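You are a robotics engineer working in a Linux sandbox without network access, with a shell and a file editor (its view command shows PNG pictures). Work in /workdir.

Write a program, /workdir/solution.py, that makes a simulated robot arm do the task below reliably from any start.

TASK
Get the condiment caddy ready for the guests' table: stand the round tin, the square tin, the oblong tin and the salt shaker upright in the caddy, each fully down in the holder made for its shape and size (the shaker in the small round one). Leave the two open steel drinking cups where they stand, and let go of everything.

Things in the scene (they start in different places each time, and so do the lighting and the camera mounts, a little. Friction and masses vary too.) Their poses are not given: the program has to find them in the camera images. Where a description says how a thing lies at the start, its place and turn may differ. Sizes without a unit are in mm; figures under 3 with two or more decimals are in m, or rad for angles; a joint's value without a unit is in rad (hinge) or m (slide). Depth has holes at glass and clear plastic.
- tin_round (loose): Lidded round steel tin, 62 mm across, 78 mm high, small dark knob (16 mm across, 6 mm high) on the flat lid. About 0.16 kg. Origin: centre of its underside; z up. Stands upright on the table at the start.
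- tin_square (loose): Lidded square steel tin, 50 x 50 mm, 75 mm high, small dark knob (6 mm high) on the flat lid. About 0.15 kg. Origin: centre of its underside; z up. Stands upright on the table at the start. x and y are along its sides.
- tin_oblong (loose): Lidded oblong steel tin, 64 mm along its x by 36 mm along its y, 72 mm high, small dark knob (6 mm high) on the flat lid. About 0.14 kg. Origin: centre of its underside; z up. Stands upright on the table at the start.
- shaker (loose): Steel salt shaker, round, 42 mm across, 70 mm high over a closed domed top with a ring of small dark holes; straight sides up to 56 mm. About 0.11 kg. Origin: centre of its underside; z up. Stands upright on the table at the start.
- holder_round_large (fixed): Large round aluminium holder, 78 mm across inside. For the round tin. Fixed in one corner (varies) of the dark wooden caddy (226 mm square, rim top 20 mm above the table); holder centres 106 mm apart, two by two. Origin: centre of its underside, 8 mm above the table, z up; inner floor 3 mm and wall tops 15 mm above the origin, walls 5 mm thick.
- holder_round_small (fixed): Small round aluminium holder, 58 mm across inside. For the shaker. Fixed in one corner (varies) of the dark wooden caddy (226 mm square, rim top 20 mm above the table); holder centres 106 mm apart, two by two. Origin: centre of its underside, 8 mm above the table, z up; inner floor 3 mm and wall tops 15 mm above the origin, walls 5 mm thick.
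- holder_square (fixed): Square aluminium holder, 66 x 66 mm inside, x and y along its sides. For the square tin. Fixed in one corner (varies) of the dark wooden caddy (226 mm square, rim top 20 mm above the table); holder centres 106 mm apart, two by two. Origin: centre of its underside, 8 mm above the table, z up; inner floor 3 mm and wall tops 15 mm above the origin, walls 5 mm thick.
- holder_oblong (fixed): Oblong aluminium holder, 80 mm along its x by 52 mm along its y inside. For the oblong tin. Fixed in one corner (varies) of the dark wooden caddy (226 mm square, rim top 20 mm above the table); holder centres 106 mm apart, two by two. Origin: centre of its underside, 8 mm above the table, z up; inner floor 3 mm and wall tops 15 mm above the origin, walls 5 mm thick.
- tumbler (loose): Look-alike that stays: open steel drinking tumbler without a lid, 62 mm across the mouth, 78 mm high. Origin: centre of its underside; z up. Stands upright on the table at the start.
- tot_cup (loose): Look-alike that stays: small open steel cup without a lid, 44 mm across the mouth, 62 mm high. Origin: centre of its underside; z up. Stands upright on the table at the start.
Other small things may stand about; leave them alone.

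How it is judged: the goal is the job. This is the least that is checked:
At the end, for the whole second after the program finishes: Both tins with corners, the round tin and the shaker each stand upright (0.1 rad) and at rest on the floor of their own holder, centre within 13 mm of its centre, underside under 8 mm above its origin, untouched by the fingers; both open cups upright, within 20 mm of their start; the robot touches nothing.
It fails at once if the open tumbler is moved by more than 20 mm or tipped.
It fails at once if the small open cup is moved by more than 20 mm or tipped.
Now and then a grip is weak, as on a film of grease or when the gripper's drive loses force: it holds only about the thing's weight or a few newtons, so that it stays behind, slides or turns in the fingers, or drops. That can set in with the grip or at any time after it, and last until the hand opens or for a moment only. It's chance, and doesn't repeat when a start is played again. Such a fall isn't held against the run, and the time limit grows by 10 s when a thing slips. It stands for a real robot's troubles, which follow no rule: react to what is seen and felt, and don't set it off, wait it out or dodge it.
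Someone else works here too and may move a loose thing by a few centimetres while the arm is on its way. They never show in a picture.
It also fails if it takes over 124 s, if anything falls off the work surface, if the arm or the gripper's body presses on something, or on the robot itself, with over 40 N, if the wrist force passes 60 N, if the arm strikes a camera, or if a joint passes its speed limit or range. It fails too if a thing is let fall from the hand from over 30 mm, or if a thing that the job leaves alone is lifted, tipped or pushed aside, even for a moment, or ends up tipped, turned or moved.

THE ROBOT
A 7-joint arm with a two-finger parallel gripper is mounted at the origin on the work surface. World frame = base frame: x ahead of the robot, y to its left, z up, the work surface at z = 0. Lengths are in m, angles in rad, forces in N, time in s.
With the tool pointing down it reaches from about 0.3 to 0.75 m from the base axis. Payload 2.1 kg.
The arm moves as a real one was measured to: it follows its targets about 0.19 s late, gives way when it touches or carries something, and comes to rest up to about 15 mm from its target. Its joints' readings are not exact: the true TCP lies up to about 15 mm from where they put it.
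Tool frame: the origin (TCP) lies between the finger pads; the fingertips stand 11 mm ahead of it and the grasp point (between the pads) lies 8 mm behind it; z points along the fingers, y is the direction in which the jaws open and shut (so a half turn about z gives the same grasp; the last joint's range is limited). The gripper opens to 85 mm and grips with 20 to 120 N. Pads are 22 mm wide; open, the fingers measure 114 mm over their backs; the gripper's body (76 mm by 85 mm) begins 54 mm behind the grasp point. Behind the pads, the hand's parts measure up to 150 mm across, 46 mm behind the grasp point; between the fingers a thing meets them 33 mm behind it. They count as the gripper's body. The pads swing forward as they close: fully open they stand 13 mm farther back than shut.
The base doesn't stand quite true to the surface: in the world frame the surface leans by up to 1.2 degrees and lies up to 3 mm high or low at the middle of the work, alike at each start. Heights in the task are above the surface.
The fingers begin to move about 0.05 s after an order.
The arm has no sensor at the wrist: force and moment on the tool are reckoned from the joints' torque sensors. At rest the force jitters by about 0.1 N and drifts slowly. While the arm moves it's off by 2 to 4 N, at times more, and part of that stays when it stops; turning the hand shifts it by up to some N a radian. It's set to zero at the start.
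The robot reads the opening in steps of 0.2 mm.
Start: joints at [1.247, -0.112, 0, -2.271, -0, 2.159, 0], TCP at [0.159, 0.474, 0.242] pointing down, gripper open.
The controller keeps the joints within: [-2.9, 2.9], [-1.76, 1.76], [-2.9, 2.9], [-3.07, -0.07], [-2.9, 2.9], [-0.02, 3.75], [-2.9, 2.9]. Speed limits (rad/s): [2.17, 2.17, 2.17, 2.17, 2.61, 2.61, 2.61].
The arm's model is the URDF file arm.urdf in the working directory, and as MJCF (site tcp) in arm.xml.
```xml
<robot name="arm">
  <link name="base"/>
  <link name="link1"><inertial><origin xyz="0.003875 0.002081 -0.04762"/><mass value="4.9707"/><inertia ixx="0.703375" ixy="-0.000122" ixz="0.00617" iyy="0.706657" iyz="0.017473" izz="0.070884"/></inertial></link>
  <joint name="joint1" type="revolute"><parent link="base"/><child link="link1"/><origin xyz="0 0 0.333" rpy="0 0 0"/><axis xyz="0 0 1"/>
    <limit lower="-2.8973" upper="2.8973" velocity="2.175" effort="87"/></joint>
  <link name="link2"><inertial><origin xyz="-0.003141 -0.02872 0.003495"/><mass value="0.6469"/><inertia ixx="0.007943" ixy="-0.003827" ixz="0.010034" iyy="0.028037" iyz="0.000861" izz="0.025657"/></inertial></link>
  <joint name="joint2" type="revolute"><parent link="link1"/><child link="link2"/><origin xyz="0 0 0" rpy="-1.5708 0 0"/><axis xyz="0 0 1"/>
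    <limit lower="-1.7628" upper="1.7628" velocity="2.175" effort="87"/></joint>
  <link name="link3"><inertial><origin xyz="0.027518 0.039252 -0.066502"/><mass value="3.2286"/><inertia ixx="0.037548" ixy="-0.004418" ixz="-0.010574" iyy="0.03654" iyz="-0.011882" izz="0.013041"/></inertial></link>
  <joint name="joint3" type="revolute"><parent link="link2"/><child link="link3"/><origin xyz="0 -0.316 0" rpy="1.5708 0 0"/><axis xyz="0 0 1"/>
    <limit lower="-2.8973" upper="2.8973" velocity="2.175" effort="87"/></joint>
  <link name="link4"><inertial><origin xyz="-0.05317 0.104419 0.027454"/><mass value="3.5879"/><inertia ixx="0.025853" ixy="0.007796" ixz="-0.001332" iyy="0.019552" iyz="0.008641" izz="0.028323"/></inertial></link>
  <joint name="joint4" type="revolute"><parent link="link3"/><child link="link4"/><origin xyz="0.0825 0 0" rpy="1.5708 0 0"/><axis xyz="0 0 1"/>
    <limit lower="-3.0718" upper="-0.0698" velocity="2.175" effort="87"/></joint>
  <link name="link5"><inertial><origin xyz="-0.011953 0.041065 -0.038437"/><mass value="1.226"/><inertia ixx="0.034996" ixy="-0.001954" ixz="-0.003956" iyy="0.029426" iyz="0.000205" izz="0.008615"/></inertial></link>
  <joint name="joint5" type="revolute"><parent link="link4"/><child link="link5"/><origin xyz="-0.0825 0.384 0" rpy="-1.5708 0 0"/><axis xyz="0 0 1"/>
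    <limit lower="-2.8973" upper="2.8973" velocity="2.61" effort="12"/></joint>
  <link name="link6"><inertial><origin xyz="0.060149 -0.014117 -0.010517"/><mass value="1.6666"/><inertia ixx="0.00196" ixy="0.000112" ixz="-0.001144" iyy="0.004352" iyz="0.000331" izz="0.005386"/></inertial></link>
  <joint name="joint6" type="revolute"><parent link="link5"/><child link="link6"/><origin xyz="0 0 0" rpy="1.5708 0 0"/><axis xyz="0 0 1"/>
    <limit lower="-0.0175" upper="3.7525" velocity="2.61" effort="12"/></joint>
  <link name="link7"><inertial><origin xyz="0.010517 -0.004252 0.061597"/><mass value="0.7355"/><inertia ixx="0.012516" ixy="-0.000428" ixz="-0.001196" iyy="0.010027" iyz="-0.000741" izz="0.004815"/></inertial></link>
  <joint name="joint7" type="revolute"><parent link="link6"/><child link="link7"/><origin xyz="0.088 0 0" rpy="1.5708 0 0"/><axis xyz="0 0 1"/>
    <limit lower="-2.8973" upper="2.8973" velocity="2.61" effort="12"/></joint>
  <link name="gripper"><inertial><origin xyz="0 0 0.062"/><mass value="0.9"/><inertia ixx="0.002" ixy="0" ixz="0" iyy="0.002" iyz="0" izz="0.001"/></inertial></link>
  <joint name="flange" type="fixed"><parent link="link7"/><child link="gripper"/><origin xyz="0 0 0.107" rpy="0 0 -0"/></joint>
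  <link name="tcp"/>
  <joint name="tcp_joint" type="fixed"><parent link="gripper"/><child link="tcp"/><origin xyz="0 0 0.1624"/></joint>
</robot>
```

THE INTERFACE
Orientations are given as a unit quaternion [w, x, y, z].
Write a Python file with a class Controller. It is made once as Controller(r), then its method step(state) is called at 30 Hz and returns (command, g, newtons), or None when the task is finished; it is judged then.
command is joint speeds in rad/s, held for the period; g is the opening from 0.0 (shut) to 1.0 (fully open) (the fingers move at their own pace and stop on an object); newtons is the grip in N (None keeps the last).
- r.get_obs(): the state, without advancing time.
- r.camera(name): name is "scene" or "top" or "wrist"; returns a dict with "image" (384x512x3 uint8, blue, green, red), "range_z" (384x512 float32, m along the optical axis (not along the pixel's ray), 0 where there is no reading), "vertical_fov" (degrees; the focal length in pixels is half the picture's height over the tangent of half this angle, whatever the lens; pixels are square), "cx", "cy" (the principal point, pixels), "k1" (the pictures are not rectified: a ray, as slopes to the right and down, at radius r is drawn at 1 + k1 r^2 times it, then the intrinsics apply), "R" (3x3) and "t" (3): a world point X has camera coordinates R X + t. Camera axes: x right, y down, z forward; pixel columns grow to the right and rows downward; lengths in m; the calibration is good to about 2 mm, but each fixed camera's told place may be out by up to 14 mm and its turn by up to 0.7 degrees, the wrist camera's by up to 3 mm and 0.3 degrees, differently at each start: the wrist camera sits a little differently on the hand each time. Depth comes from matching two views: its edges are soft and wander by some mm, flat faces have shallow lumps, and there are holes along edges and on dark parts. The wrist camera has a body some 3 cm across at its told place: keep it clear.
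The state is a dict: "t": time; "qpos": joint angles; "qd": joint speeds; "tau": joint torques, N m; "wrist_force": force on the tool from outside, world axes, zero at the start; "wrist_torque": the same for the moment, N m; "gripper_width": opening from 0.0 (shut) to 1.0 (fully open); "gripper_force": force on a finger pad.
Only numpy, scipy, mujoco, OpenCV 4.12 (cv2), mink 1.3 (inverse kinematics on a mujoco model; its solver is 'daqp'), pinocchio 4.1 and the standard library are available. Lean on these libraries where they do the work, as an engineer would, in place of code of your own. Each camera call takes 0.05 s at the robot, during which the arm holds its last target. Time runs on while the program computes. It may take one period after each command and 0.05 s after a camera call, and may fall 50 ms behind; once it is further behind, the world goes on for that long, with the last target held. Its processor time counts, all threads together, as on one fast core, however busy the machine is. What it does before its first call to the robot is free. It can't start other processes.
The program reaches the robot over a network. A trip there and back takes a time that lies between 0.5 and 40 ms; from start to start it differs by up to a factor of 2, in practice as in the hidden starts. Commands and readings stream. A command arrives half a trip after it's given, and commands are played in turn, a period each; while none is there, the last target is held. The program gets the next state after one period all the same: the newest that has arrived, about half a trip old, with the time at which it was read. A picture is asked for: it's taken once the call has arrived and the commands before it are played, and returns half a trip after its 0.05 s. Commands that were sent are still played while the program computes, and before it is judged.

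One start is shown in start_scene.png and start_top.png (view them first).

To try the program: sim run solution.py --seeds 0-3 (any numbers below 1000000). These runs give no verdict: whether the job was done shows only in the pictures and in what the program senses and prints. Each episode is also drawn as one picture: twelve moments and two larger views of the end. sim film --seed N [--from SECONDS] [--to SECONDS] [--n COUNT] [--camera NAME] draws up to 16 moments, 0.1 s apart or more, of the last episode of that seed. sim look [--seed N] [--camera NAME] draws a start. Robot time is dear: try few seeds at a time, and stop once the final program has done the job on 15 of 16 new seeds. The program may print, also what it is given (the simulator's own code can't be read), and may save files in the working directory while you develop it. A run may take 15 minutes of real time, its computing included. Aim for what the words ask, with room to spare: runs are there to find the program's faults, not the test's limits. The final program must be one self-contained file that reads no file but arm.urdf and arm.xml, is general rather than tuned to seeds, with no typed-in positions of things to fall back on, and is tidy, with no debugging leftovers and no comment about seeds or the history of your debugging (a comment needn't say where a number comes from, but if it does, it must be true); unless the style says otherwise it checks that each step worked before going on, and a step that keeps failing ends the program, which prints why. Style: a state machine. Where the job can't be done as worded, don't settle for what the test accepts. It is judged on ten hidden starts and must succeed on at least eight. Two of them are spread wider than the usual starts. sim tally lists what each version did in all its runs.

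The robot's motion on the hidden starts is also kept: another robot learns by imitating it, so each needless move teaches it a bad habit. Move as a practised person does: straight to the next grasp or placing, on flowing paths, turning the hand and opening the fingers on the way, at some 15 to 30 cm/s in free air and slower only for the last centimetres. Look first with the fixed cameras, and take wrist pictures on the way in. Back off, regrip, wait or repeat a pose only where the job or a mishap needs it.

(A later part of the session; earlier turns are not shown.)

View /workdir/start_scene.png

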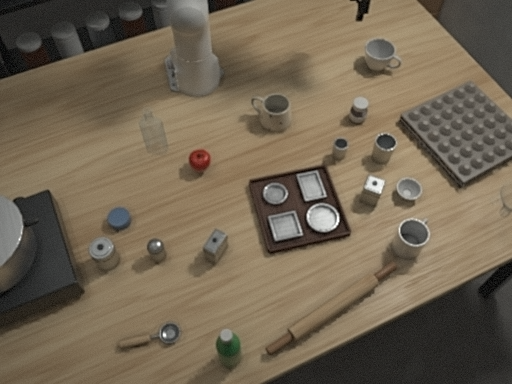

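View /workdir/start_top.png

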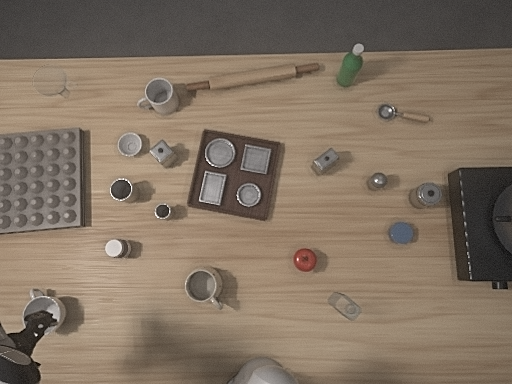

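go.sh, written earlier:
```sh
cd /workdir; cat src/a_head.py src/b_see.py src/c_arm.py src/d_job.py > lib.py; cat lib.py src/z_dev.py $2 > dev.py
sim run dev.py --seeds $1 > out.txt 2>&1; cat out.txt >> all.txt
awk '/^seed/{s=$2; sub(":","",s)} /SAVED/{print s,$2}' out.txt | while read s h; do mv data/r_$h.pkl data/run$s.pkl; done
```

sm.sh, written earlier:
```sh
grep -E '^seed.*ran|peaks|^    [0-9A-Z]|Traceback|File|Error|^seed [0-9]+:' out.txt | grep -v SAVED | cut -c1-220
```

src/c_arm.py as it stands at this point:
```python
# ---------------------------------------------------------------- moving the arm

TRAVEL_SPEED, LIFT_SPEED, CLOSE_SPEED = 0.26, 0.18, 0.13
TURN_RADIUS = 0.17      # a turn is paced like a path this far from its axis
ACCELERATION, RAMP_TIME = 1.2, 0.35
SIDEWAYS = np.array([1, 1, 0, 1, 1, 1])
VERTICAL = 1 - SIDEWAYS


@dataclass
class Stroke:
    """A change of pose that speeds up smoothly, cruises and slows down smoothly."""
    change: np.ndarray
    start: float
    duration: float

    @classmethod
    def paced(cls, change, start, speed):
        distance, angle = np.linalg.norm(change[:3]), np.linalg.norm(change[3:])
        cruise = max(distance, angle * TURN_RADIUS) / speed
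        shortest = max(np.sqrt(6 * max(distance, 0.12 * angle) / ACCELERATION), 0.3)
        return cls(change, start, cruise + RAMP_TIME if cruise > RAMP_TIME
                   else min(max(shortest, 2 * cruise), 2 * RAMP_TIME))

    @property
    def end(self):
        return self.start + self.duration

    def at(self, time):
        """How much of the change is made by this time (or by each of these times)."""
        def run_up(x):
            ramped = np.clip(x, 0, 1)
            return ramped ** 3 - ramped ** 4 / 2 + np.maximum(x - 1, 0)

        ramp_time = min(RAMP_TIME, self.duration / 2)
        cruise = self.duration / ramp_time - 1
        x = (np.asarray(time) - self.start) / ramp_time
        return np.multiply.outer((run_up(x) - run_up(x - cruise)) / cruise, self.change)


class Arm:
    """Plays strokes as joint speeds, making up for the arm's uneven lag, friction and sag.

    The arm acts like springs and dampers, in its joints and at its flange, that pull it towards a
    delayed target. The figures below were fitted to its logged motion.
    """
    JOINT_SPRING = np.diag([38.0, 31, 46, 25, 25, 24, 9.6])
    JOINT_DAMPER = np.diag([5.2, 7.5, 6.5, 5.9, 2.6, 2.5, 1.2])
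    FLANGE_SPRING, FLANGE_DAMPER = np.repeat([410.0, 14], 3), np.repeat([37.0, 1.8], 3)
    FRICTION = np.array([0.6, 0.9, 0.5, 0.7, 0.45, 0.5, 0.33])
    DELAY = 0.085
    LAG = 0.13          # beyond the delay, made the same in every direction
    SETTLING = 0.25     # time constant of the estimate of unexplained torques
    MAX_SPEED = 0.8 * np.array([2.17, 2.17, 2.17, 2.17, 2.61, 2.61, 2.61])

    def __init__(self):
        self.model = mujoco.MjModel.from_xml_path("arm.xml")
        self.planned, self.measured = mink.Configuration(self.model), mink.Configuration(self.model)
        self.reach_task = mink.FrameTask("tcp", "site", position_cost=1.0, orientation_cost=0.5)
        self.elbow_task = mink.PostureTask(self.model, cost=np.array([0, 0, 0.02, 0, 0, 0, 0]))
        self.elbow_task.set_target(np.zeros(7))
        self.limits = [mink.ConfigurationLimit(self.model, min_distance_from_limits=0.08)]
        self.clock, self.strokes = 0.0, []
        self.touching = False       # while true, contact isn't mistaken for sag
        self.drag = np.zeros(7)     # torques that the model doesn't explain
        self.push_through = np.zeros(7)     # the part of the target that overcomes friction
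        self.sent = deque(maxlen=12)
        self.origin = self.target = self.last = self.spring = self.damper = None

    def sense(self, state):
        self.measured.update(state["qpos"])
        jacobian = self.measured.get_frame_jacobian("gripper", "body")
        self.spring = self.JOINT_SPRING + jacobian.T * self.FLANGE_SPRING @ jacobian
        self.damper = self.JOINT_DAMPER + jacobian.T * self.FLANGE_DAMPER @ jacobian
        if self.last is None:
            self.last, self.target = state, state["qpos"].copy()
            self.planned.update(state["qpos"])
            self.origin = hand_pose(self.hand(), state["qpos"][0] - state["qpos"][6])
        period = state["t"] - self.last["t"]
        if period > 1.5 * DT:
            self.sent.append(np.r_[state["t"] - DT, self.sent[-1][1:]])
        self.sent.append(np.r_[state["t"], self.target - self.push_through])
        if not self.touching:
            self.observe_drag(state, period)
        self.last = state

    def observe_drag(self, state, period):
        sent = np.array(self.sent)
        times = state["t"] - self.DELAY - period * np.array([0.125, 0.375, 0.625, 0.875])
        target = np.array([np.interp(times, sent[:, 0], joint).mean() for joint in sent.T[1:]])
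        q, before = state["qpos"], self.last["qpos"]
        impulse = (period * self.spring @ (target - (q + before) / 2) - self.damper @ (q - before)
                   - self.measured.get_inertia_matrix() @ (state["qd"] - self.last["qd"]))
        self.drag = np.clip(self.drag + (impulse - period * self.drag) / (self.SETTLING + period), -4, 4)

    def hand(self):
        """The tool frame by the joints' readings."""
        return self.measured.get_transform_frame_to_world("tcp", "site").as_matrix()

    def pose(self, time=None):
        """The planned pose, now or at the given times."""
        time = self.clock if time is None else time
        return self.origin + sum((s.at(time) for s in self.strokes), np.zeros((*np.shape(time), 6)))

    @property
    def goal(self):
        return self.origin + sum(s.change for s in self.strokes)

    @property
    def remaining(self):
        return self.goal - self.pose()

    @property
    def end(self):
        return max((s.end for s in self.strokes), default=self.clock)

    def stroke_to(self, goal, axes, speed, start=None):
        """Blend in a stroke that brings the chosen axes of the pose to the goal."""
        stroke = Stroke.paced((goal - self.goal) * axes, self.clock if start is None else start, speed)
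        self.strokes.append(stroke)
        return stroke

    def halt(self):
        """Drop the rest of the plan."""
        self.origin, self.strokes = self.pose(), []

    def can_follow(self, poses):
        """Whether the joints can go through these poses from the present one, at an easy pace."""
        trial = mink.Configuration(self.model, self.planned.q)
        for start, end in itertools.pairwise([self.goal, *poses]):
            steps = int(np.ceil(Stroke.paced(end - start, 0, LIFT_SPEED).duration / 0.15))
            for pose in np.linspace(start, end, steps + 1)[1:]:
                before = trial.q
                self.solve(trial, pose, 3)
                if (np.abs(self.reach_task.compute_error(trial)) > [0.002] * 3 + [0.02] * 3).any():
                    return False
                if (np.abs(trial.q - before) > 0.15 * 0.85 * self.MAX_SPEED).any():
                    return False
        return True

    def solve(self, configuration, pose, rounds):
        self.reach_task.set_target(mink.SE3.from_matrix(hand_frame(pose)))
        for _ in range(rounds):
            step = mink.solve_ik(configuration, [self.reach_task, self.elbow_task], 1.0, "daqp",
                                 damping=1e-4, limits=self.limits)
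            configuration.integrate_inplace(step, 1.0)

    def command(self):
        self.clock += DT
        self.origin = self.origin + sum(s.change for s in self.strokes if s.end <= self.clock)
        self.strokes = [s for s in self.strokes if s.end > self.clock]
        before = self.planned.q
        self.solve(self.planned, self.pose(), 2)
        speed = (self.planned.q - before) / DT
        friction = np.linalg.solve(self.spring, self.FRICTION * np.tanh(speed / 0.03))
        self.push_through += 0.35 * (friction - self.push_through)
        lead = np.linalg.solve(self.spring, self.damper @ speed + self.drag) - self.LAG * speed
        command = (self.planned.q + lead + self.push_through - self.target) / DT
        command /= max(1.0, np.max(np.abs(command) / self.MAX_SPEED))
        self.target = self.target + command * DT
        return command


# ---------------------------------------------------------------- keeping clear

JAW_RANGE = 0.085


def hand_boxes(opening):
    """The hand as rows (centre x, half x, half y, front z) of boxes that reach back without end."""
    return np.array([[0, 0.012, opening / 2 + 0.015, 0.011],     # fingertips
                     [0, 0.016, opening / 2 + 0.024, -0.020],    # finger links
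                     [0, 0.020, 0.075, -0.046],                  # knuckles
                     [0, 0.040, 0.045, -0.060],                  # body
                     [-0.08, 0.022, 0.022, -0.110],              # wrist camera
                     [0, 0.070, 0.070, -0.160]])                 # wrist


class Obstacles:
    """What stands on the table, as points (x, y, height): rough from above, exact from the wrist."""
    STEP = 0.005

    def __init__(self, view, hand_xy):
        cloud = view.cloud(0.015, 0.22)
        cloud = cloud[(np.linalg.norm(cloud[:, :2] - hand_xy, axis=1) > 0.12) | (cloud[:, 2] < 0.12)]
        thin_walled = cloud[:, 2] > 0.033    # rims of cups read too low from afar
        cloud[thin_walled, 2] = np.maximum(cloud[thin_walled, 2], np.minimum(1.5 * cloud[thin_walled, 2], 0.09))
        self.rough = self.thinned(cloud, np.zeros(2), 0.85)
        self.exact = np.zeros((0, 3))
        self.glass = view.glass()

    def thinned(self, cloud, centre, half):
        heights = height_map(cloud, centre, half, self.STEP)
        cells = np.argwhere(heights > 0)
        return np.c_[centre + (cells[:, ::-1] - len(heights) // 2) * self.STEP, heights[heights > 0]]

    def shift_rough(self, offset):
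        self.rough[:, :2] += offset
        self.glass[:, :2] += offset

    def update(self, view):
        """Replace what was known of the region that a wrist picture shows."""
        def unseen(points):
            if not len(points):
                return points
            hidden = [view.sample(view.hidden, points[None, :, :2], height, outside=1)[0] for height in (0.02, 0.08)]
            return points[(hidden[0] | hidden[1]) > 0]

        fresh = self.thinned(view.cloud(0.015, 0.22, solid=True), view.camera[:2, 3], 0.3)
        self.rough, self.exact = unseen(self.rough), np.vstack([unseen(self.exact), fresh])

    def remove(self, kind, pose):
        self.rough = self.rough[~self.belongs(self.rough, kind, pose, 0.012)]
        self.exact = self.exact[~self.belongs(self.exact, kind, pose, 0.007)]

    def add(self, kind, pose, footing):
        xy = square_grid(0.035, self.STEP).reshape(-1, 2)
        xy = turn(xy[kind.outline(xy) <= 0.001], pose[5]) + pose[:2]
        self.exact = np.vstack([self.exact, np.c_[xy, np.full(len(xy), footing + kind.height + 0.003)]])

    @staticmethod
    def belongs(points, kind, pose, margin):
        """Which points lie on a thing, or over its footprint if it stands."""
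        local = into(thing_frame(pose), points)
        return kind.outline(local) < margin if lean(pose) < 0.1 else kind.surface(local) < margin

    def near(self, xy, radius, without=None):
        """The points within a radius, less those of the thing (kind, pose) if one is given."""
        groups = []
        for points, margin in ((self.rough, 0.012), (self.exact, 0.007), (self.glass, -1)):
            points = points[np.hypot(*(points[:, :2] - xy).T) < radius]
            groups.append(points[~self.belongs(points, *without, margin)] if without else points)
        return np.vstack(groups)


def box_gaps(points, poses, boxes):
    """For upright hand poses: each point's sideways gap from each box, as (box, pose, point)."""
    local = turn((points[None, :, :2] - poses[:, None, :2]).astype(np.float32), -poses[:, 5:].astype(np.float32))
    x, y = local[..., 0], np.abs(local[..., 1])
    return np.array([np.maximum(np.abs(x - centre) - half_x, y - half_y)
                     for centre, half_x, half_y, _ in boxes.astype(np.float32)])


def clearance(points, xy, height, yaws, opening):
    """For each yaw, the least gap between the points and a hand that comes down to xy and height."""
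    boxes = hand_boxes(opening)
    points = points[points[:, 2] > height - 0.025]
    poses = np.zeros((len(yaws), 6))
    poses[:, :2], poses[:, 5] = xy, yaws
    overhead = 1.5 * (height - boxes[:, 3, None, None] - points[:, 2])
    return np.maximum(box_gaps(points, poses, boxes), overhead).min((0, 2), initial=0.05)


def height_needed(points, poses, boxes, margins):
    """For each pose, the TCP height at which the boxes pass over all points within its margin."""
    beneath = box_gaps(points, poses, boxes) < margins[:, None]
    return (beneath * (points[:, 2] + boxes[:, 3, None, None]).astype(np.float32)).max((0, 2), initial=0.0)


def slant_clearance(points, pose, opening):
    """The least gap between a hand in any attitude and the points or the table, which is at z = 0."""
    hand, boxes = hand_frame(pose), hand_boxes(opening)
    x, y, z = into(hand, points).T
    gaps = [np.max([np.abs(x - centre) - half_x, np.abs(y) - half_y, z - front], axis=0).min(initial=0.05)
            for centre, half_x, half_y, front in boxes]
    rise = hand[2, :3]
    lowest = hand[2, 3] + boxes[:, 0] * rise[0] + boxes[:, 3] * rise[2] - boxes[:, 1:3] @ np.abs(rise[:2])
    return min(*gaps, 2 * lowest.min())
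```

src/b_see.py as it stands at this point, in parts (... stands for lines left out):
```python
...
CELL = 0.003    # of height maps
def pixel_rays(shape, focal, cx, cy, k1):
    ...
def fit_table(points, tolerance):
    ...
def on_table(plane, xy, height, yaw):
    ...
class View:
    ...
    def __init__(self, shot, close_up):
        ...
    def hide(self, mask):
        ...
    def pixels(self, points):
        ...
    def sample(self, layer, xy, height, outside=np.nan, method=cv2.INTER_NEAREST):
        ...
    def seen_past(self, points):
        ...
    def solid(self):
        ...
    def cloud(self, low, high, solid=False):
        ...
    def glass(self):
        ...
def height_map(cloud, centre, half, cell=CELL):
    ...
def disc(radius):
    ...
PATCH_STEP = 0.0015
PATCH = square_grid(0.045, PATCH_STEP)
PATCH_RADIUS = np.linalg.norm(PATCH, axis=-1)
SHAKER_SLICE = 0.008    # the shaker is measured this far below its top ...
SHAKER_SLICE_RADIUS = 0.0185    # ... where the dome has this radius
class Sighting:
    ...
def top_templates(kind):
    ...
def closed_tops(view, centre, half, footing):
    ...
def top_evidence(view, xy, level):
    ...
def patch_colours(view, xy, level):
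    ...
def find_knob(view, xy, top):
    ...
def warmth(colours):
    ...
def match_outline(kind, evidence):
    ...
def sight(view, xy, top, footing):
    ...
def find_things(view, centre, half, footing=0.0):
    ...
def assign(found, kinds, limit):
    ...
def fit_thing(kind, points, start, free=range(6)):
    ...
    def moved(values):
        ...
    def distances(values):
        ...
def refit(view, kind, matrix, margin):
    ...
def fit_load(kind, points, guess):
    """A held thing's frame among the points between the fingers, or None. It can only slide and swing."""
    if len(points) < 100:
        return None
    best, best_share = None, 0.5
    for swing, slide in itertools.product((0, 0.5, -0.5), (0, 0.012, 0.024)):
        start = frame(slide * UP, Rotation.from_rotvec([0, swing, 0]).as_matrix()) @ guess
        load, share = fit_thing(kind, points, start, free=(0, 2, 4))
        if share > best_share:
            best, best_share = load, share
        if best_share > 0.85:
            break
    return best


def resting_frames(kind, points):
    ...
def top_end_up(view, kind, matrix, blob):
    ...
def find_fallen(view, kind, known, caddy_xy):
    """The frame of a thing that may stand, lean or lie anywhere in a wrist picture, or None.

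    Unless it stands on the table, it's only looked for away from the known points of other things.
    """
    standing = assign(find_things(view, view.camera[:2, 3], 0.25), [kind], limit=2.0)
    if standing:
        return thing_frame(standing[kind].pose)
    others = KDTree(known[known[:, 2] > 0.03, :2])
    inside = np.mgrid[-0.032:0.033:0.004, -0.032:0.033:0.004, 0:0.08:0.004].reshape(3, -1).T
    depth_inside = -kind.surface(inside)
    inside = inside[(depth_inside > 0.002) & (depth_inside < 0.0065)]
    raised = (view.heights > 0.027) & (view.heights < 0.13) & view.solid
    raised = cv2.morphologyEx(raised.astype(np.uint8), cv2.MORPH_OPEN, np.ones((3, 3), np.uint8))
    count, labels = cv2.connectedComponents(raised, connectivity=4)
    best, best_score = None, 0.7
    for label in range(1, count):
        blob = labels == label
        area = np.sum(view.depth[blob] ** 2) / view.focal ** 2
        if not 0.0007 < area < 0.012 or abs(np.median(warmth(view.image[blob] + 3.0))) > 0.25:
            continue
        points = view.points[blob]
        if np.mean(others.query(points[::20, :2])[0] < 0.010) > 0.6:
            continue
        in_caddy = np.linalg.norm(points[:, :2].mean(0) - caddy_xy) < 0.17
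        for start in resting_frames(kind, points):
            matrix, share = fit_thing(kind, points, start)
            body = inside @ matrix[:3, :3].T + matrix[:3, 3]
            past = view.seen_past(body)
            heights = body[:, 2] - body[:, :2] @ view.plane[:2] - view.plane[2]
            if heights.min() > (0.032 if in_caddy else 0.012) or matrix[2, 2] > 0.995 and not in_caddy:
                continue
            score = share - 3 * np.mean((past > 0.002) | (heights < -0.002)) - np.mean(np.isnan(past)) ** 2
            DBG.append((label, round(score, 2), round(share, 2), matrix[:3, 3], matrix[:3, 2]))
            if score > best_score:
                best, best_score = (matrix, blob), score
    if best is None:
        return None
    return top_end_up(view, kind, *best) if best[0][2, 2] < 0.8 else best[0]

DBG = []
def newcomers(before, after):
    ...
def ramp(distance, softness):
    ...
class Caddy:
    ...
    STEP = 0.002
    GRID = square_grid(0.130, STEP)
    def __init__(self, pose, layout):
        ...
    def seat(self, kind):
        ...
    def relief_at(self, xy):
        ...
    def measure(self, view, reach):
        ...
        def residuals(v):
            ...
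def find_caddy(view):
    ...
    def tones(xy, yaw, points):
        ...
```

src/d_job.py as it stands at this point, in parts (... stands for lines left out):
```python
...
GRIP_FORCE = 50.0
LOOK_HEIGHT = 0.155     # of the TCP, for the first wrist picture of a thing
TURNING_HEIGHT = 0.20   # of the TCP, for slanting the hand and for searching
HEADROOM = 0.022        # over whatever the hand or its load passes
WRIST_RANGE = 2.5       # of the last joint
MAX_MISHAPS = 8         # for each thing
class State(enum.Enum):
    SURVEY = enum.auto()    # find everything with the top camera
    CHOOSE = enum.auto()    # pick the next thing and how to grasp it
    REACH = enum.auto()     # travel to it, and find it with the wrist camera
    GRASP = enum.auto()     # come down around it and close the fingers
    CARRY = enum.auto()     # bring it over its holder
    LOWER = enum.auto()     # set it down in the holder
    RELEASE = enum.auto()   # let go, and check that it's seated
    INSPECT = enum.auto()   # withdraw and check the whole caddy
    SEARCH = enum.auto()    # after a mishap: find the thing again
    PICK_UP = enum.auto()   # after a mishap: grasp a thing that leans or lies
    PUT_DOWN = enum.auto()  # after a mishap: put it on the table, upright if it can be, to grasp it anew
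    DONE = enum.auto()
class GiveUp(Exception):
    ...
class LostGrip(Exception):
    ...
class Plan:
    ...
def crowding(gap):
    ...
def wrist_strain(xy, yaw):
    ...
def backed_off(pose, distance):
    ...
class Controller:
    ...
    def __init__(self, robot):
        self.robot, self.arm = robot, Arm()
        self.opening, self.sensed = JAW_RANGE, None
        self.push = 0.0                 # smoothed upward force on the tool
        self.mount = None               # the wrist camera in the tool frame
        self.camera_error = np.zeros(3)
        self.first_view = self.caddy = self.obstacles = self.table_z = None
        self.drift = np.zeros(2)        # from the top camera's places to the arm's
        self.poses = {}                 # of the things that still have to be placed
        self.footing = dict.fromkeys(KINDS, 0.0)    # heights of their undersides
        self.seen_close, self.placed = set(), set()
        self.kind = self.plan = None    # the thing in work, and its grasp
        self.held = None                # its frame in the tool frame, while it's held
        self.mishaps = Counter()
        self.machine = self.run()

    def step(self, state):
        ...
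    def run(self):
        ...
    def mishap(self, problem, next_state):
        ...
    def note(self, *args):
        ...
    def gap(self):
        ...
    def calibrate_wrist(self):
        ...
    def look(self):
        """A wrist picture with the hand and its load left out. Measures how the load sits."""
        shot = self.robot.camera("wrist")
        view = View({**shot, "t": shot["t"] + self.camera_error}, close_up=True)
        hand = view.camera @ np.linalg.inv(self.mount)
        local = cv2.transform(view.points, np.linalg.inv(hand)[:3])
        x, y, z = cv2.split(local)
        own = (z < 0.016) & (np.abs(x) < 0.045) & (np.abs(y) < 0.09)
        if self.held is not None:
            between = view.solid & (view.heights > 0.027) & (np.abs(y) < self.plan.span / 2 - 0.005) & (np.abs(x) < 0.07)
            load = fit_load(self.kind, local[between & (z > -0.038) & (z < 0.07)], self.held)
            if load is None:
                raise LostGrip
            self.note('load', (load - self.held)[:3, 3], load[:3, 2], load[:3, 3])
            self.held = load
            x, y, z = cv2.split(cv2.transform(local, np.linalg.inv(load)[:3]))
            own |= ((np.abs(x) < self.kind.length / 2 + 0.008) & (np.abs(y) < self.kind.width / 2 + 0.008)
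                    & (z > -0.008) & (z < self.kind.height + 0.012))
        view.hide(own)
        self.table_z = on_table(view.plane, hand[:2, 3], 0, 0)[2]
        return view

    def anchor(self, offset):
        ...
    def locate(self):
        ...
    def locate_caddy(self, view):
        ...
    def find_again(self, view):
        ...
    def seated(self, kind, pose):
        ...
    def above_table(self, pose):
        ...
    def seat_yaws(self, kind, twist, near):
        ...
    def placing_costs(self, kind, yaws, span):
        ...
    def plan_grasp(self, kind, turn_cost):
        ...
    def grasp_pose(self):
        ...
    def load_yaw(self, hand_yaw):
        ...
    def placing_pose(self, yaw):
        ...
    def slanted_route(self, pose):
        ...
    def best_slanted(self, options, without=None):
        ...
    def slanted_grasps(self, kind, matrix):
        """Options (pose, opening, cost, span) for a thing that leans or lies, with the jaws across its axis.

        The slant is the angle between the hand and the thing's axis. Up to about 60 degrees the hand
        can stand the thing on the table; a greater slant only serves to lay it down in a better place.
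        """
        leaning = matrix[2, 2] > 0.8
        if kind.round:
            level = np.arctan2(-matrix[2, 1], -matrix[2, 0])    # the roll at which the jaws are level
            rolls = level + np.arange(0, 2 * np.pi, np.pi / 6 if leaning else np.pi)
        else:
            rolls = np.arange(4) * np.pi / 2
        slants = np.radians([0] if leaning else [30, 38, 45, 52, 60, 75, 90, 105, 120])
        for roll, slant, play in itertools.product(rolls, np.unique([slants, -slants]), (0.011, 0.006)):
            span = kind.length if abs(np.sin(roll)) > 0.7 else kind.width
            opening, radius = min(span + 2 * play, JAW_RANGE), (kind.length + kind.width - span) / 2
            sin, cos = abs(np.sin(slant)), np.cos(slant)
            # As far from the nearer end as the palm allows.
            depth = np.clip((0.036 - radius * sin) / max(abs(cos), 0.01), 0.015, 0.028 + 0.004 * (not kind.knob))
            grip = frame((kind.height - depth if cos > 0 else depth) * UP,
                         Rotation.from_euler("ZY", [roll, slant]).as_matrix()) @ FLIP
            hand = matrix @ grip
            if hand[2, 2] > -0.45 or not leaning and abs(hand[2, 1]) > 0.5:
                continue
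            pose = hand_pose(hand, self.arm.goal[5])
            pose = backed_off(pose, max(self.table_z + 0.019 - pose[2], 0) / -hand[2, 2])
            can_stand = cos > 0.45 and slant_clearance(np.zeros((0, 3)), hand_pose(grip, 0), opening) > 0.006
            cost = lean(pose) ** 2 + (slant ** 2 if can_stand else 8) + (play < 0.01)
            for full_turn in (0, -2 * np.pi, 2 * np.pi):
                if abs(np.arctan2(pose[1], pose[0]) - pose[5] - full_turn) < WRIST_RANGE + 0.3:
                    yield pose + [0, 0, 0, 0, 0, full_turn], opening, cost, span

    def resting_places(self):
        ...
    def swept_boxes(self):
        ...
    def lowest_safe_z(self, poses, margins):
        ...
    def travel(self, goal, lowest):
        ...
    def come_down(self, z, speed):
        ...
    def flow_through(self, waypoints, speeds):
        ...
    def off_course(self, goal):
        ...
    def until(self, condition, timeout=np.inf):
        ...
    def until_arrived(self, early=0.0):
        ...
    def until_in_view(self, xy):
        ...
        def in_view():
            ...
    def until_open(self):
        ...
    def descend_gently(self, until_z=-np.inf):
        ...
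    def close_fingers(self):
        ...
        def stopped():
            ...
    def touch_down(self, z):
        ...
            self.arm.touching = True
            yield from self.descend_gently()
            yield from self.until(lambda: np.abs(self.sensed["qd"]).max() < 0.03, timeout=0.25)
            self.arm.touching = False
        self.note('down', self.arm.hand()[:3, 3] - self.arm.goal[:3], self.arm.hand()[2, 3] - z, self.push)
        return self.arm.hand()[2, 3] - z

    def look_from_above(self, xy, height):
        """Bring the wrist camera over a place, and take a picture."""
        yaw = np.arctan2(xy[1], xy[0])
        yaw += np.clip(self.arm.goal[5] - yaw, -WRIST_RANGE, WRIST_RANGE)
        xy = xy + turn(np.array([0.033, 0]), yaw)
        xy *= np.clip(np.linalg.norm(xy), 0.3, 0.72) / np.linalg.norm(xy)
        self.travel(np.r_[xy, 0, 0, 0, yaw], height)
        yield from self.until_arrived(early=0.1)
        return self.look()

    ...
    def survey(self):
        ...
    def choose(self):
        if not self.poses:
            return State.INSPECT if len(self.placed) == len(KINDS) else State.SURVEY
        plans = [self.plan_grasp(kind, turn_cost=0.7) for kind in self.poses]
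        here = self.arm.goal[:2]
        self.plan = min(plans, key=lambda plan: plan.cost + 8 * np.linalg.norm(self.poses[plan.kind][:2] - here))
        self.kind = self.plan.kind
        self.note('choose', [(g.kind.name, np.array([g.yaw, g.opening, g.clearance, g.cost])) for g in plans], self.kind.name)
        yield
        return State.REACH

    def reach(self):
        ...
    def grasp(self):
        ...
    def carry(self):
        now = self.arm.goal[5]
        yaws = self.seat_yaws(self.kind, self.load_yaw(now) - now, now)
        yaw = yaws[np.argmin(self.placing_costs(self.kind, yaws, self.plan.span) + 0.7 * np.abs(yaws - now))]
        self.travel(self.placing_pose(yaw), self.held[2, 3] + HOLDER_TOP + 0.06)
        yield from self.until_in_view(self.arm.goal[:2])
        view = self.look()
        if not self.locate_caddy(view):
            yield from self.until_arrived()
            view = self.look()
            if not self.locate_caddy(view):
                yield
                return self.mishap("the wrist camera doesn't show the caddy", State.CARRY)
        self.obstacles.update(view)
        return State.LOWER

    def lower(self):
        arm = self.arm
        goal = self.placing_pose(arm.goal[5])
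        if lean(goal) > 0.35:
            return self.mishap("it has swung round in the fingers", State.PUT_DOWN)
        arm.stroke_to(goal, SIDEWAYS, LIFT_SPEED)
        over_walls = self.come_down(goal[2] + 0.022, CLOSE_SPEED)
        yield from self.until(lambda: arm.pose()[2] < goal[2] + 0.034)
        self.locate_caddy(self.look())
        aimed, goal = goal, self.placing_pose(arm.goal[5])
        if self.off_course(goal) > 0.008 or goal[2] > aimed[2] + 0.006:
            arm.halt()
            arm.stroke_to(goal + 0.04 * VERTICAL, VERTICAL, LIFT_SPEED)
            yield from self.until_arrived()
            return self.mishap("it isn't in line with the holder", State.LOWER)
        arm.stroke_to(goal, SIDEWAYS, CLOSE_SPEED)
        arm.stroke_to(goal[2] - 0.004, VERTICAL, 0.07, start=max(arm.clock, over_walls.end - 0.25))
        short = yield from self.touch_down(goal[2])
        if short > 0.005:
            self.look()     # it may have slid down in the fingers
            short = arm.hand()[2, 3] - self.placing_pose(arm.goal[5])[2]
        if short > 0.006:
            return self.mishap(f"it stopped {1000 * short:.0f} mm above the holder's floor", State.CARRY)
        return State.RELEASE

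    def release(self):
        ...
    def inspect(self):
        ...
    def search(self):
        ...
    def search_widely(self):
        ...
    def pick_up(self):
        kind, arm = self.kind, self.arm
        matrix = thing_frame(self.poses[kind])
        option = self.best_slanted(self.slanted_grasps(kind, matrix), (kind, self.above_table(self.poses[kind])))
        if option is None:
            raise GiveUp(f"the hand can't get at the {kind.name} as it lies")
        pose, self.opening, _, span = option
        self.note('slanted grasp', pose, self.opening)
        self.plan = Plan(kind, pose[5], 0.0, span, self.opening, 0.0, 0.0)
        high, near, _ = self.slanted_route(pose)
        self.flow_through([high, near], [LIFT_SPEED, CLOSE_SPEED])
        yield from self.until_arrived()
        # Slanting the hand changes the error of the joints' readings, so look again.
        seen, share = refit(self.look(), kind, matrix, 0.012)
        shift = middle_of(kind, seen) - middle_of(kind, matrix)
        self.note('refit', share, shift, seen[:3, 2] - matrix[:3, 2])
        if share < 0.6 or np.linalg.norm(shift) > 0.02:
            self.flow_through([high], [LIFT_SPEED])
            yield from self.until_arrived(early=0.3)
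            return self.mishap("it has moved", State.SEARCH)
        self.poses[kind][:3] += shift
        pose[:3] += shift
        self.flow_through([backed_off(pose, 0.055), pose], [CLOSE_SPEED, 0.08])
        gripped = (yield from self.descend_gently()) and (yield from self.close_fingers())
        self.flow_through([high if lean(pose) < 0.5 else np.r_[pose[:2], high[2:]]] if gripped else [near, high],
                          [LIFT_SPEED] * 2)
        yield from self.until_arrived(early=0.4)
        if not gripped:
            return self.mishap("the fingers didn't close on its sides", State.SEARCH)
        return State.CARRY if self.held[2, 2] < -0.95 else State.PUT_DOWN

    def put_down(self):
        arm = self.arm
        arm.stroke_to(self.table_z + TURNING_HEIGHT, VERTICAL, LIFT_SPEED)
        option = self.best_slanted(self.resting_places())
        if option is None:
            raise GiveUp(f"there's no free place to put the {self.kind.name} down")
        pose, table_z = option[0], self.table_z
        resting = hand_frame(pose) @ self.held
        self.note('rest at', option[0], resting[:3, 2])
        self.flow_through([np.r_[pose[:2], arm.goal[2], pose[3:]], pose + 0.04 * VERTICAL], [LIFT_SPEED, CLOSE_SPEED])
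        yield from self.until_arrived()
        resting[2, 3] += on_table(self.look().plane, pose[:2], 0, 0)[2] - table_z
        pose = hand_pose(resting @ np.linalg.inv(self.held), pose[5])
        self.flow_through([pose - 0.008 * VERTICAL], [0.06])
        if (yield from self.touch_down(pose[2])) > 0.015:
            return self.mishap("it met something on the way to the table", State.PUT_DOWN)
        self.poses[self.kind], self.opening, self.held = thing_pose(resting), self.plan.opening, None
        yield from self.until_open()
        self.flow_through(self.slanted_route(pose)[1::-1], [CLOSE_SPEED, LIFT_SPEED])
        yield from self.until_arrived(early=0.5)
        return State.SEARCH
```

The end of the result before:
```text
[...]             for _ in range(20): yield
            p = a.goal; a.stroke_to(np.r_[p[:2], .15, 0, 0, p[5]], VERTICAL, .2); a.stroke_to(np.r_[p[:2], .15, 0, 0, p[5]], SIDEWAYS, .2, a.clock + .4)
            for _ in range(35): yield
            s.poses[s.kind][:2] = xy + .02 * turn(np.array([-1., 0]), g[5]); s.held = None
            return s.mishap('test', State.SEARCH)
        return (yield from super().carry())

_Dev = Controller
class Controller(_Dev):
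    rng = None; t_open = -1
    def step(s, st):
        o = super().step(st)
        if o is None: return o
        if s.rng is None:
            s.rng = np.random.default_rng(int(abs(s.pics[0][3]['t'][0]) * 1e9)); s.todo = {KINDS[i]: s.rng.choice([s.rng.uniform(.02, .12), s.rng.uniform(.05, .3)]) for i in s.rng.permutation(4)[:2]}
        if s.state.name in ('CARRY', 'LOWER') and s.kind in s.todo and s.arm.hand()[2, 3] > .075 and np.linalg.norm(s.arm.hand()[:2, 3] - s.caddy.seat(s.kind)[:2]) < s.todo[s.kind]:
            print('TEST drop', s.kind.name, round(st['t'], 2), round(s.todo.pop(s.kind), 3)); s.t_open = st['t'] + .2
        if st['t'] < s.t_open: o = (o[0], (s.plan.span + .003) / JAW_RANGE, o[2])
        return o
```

```bash
cd /workdir; cat rep.py; cat > e1.py <<'EOF'
from rep import rep
rep('src/c_arm.py',
 ('''        return kind.outline(local) < margin if lean(pose) < 0.1 else kind.surface(local) < margin
''','''        return kind.outline(local) < margin if lean(pose) < 0.1 else kind.surface(local) < margin + 0.004
'''))
rep('src/b_see.py',
 ('''    """A held thing's frame among the points between the fingers, or None. It can only slide and swing."""
    if len(points) < 100:
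        return None
    best, best_share = None, 0.5
''','''    """A held thing's frame among the points between the fingers. It can only slide and swing."""
    best, best_share = guess, 0.5
'''),
 ('''    others = KDTree(known[known[:, 2] > 0.03, :2])
''',''),
 ('''    raised = cv2.morphologyEx(raised.astype(np.uint8), cv2.MORPH_OPEN, np.ones((3, 3), np.uint8))
    count, labels = cv2.connectedComponents(raised, connectivity=4)
''','''    raised[raised] = ~KDTree(others).query(view.points[raised][:, :2], distance_upper_bound=0.005)[0].__lt__(1)
    raised = cv2.morphologyEx(raised.astype(np.uint8), cv2.MORPH_OPEN, np.ones((3, 3), np.uint8))
    count, labels = cv2.connectedComponents(raised, connectivity=4)
'''.replace('''~KDTree(others).query(view.points[raised][:, :2], distance_upper_bound=0.005)[0].__lt__(1)''','''np.isinf(others.query(view.points[raised][:, :2], distance_upper_bound=0.004)[0])''')),
 ('''    inside = np.mgrid[-0.032''','''    others = KDTree(known[known[:, 2] > 0.05, :2])
    inside = np.mgrid[-0.032'''),
 )
rep('src/d_job.py',
 ('''            between = view.solid & (view.heights > 0.027) & (np.abs(y) < self.plan.span / 2 - 0.005) & (np.abs(x) < 0.07)
            load = fit_load(self.kind, local[between & (z > -0.038) & (z < 0.07)], self.held)
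            if load is None:
                raise LostGrip
''','''            between = (np.abs(y) < self.plan.span / 2 - 0.005) & (np.abs(x) < 0.07) & (z > -0.038) & (z < 0.07)
            points = local[between & view.solid & (view.heights > 0.027)]
            if len(points) < 100:
                raise LostGrip
            load = fit_load(self.kind, points, self.held)
'''),
 ('HOLDER_TOP + 0.06)','HOLDER_TOP + 0.045)'),
 ('goal[2] > aimed[2] + 0.006','goal[2] > aimed[2] + 0.015'),
 ('''        self.seen_close, self.placed = set(), set()
''','''        self.seen_close, self.placed = set(), set()
        self.postponed = set()          # fallen things that wait for their neighbours to be cleared
'''),
 ('''        plans = [self.plan_grasp(kind, turn_cost=0.7) for kind in self.poses]
''','''        plans = [self.plan_grasp(kind, turn_cost=0.7) for kind in self.poses if kind not in self.postponed]
        if not plans:
            self.kind = self.postponed.pop()
            return State.SEARCH
'''),
 ('''        if option is None:
            raise GiveUp(f"the hand can't get at the {kind.name} as it lies")
''','''        if option is None:
            if not set(self.poses) - self.postponed - {kind}:
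                raise GiveUp(f"the hand can't get at the {kind.name} as it lies")
            self.postponed.add(kind)
            return self.mishap("the hand can't get at it for now", State.CHOOSE)
'''),
 ('''        for roll, slant, play in itertools.product(rolls, np.unique([slants, -slants]), (0.011, 0.006)):
''','''        for roll, slant, play in itertools.product(rolls, np.unique([slants, -slants]), (0.011, 0.006)):
'''),
 ('''            grip = frame((kind.height - depth if cos > 0 else depth) * UP,
''','''            if abs(cos) < 0.01:
                depth = kind.height / 2
            grip = frame((kind.height - depth if cos > 0 else depth) * UP,
'''),
 ('''    def look_from_above(self, xy, height):''','''    def look_from_above(self, xy, height):'''),
 ('''        xy = xy + turn(np.array([0.033, 0]), yaw)
''','''        xy = xy + turn(np.array([0.033 if height < 0.25 else 0.0, 0]), yaw)
'''),
)
EOF
python3 e1.py; sed -n '/^def find_fallen/,/^DBG/p' src/b_see.py; bash go.sh 14-19 src/y_drop.py; bash sm.sh
```

```text
def rep(f,*pairs):
    s=open(f).read()
    for a,b in pairs:
        assert a in s,a
        s=s.replace(a,b)
    open(f,'w').write(s)
def find_fallen(view, kind, known, caddy_xy):
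    """The frame of a thing that may stand, lean or lie anywhere in a wrist picture, or None.

    Unless it stands on the table, it's only looked for away from the known points of other things.
    """
    standing = assign(find_things(view, view.camera[:2, 3], 0.25), [kind], limit=2.0)
    if standing:
        return thing_frame(standing[kind].pose)
    others = KDTree(known[known[:, 2] > 0.05, :2])
    inside = np.mgrid[-0.032:0.033:0.004, -0.032:0.033:0.004, 0:0.08:0.004].reshape(3, -1).T
    depth_inside = -kind.surface(inside)
    inside = inside[(depth_inside > 0.002) & (depth_inside < 0.0065)]
    raised = (view.heights > 0.027) & (view.heights < 0.13) & view.solid
    raised[raised] = np.isinf(others.query(view.points[raised][:, :2], distance_upper_bound=0.004)[0])
    raised = cv2.morphologyEx(raised.astype(np.uint8), cv2.MORPH_OPEN, np.ones((3, 3), np.uint8))
    count, labels = cv2.connectedComponents(raised, connectivity=4)
    best, best_score = None, 0.7
    for label in range(1, count):
        blob = labels == label
        area = np.sum(view.depth[blob] ** 2) / view.focal ** 2
        if not 0.0007 < area < 0.012 or abs(np.median(warmth(view.image[blob] + 3.0))) > 0.25:
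            continue
        points = view.points[blob]
        if np.mean(others.query(points[::20, :2])[0] < 0.010) > 0.6:
            continue
        in_caddy = np.linalg.norm(points[:, :2].mean(0) - caddy_xy) < 0.17
        for start in resting_frames(kind, points):
            matrix, share = fit_thing(kind, points, start)
            body = inside @ matrix[:3, :3].T + matrix[:3, 3]
            past = view.seen_past(body)
            heights = body[:, 2] - body[:, :2] @ view.plane[:2] - view.plane[2]
            if heights.min() > (0.032 if in_caddy else 0.012) or matrix[2, 2] > 0.995 and not in_caddy:
                continue
            score = share - 3 * np.mean((past > 0.002) | (heights < -0.002)) - np.mean(np.isnan(past)) ** 2
            DBG.append((label, round(score, 2), round(share, 2), matrix[:3, 3], matrix[:3, 2]))
            if score > best_score:
                best, best_score = (matrix, blob), score
    if best is None:
        return None
    return top_end_up(view, kind, *best) if best[0][2, 2] < 0.8 else best[0]

DBG = []
seed 14: ran (79.58 s, 0.85 s of it while the program computed)
  peaks (forces smoothed over 0.04 s; joint_speed as a share of its limit): {'wrist_N': 13.51, 'joint_speed': 0.73}
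    TEST drop round tin 5.9 0.024
    6.3 s, round tin: it slipped from the fingers
    7.2 s, round tin: it lies some way off, or is still rolling
    TEST drop oblong tin 45.11 0.08
    45.6 s, oblong tin: it slipped from the fingers
    All four things stand in their holders.
seed 15: ran (53.94 s, 0.8 s of it while the program computed)
  peaks (forces smoothed over 0.04 s; joint_speed as a share of its limit): {'wrist_N': 10.84, 'joint_speed': 0.81}
    TEST drop round tin 11.3 0.136
    11.6 s, round tin: it has swung round in the fingers
    11.9 s, round tin: it slipped from the fingers
    12.4 s, round tin: it lies some way off, or is still rolling
    TEST drop shaker 23.7 0.07
    24.1 s, shaker: it slipped from the fingers
    All four things stand in their holders.
seed 16: ran (62.28 s, 0.49 s of it while the program computed)
  peaks (forces smoothed over 0.04 s; joint_speed as a share of its limit): {'wrist_N': 15.84, 'joint_speed': 0.8}; upsets: ['tin_round was moved 20 mm at 1.0 s']
    TEST drop round tin 4.86 0.12
    5.2 s, round tin: it slipped from the fingers
    TEST drop square tin 27.84 0.078
    28.2 s, square tin: it slipped from the fingers
    All four things stand in their holders.
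seed 17: ran (62.51 s, 0.87 s of it while the program computed)
  peaks (forces smoothed over 0.04 s; joint_speed as a share of its limit): {'wrist_N': 13.89, 'joint_speed': 0.69}
    TEST drop round tin 11.27 0.071
    11.6 s, round tin: it slipped from the fingers
    12.3 s, round tin: it lies some way off, or is still rolling
    13.2 s, round tin: it lies some way off, or is still rolling
    TEST drop square tin 50.74 0.188
    All four things stand in their holders.
seed 18: ran (60.75 s, 1.32 s of it while the program computed)
  peaks (forces smoothed over 0.04 s; joint_speed as a share of its limit): {'wrist_N': 12.15, 'joint_speed': 0.75}; upsets: ['tin_round was moved 35 mm at 1.7 s']
    TEST drop round tin 5.07 0.287
    5.4 s, round tin: it slipped from the fingers
    6.2 s, round tin: it lies some way off, or is still rolling
    TEST drop oblong tin 58.25 0.072
    58.6 s, oblong tin: it slipped from the fingers
    Giving up in state PICK_UP: the hand can't get at the oblong tin as it lies.
seed 19: ran (46.31 s, 0.68 s of it while the program computed)
  peaks (forces smoothed over 0.04 s; joint_speed as a share of its limit): {'wrist_N': 16.29, 'joint_speed': 0.78}
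    TEST drop round tin 12.93 0.134
    13.2 s, round tin: it has swung round in the fingers
    13.5 s, round tin: it slipped from the fingers
    TEST drop oblong tin 42.65 0.119
    42.9 s, oblong tin: it slipped from the fingers
    44.2 s, oblong tin: there's no room for the fingers
    44.3 s, oblong tin: there's no room for the fingers
    44.4 s, oblong tin: there's no room for the fingers
    44.5 s, oblong tin: there's no room for the fingers
    44.6 s, oblong tin: there's no room for the fingers
    44.7 s, oblong tin: there's no room for the fingers
    44.8 s, oblong tin: there's no room for the fingers
    44.9 s, oblong tin: there's no room for the fingers
    Giving up in state GRASP: too many mishaps with the oblong tin.
```

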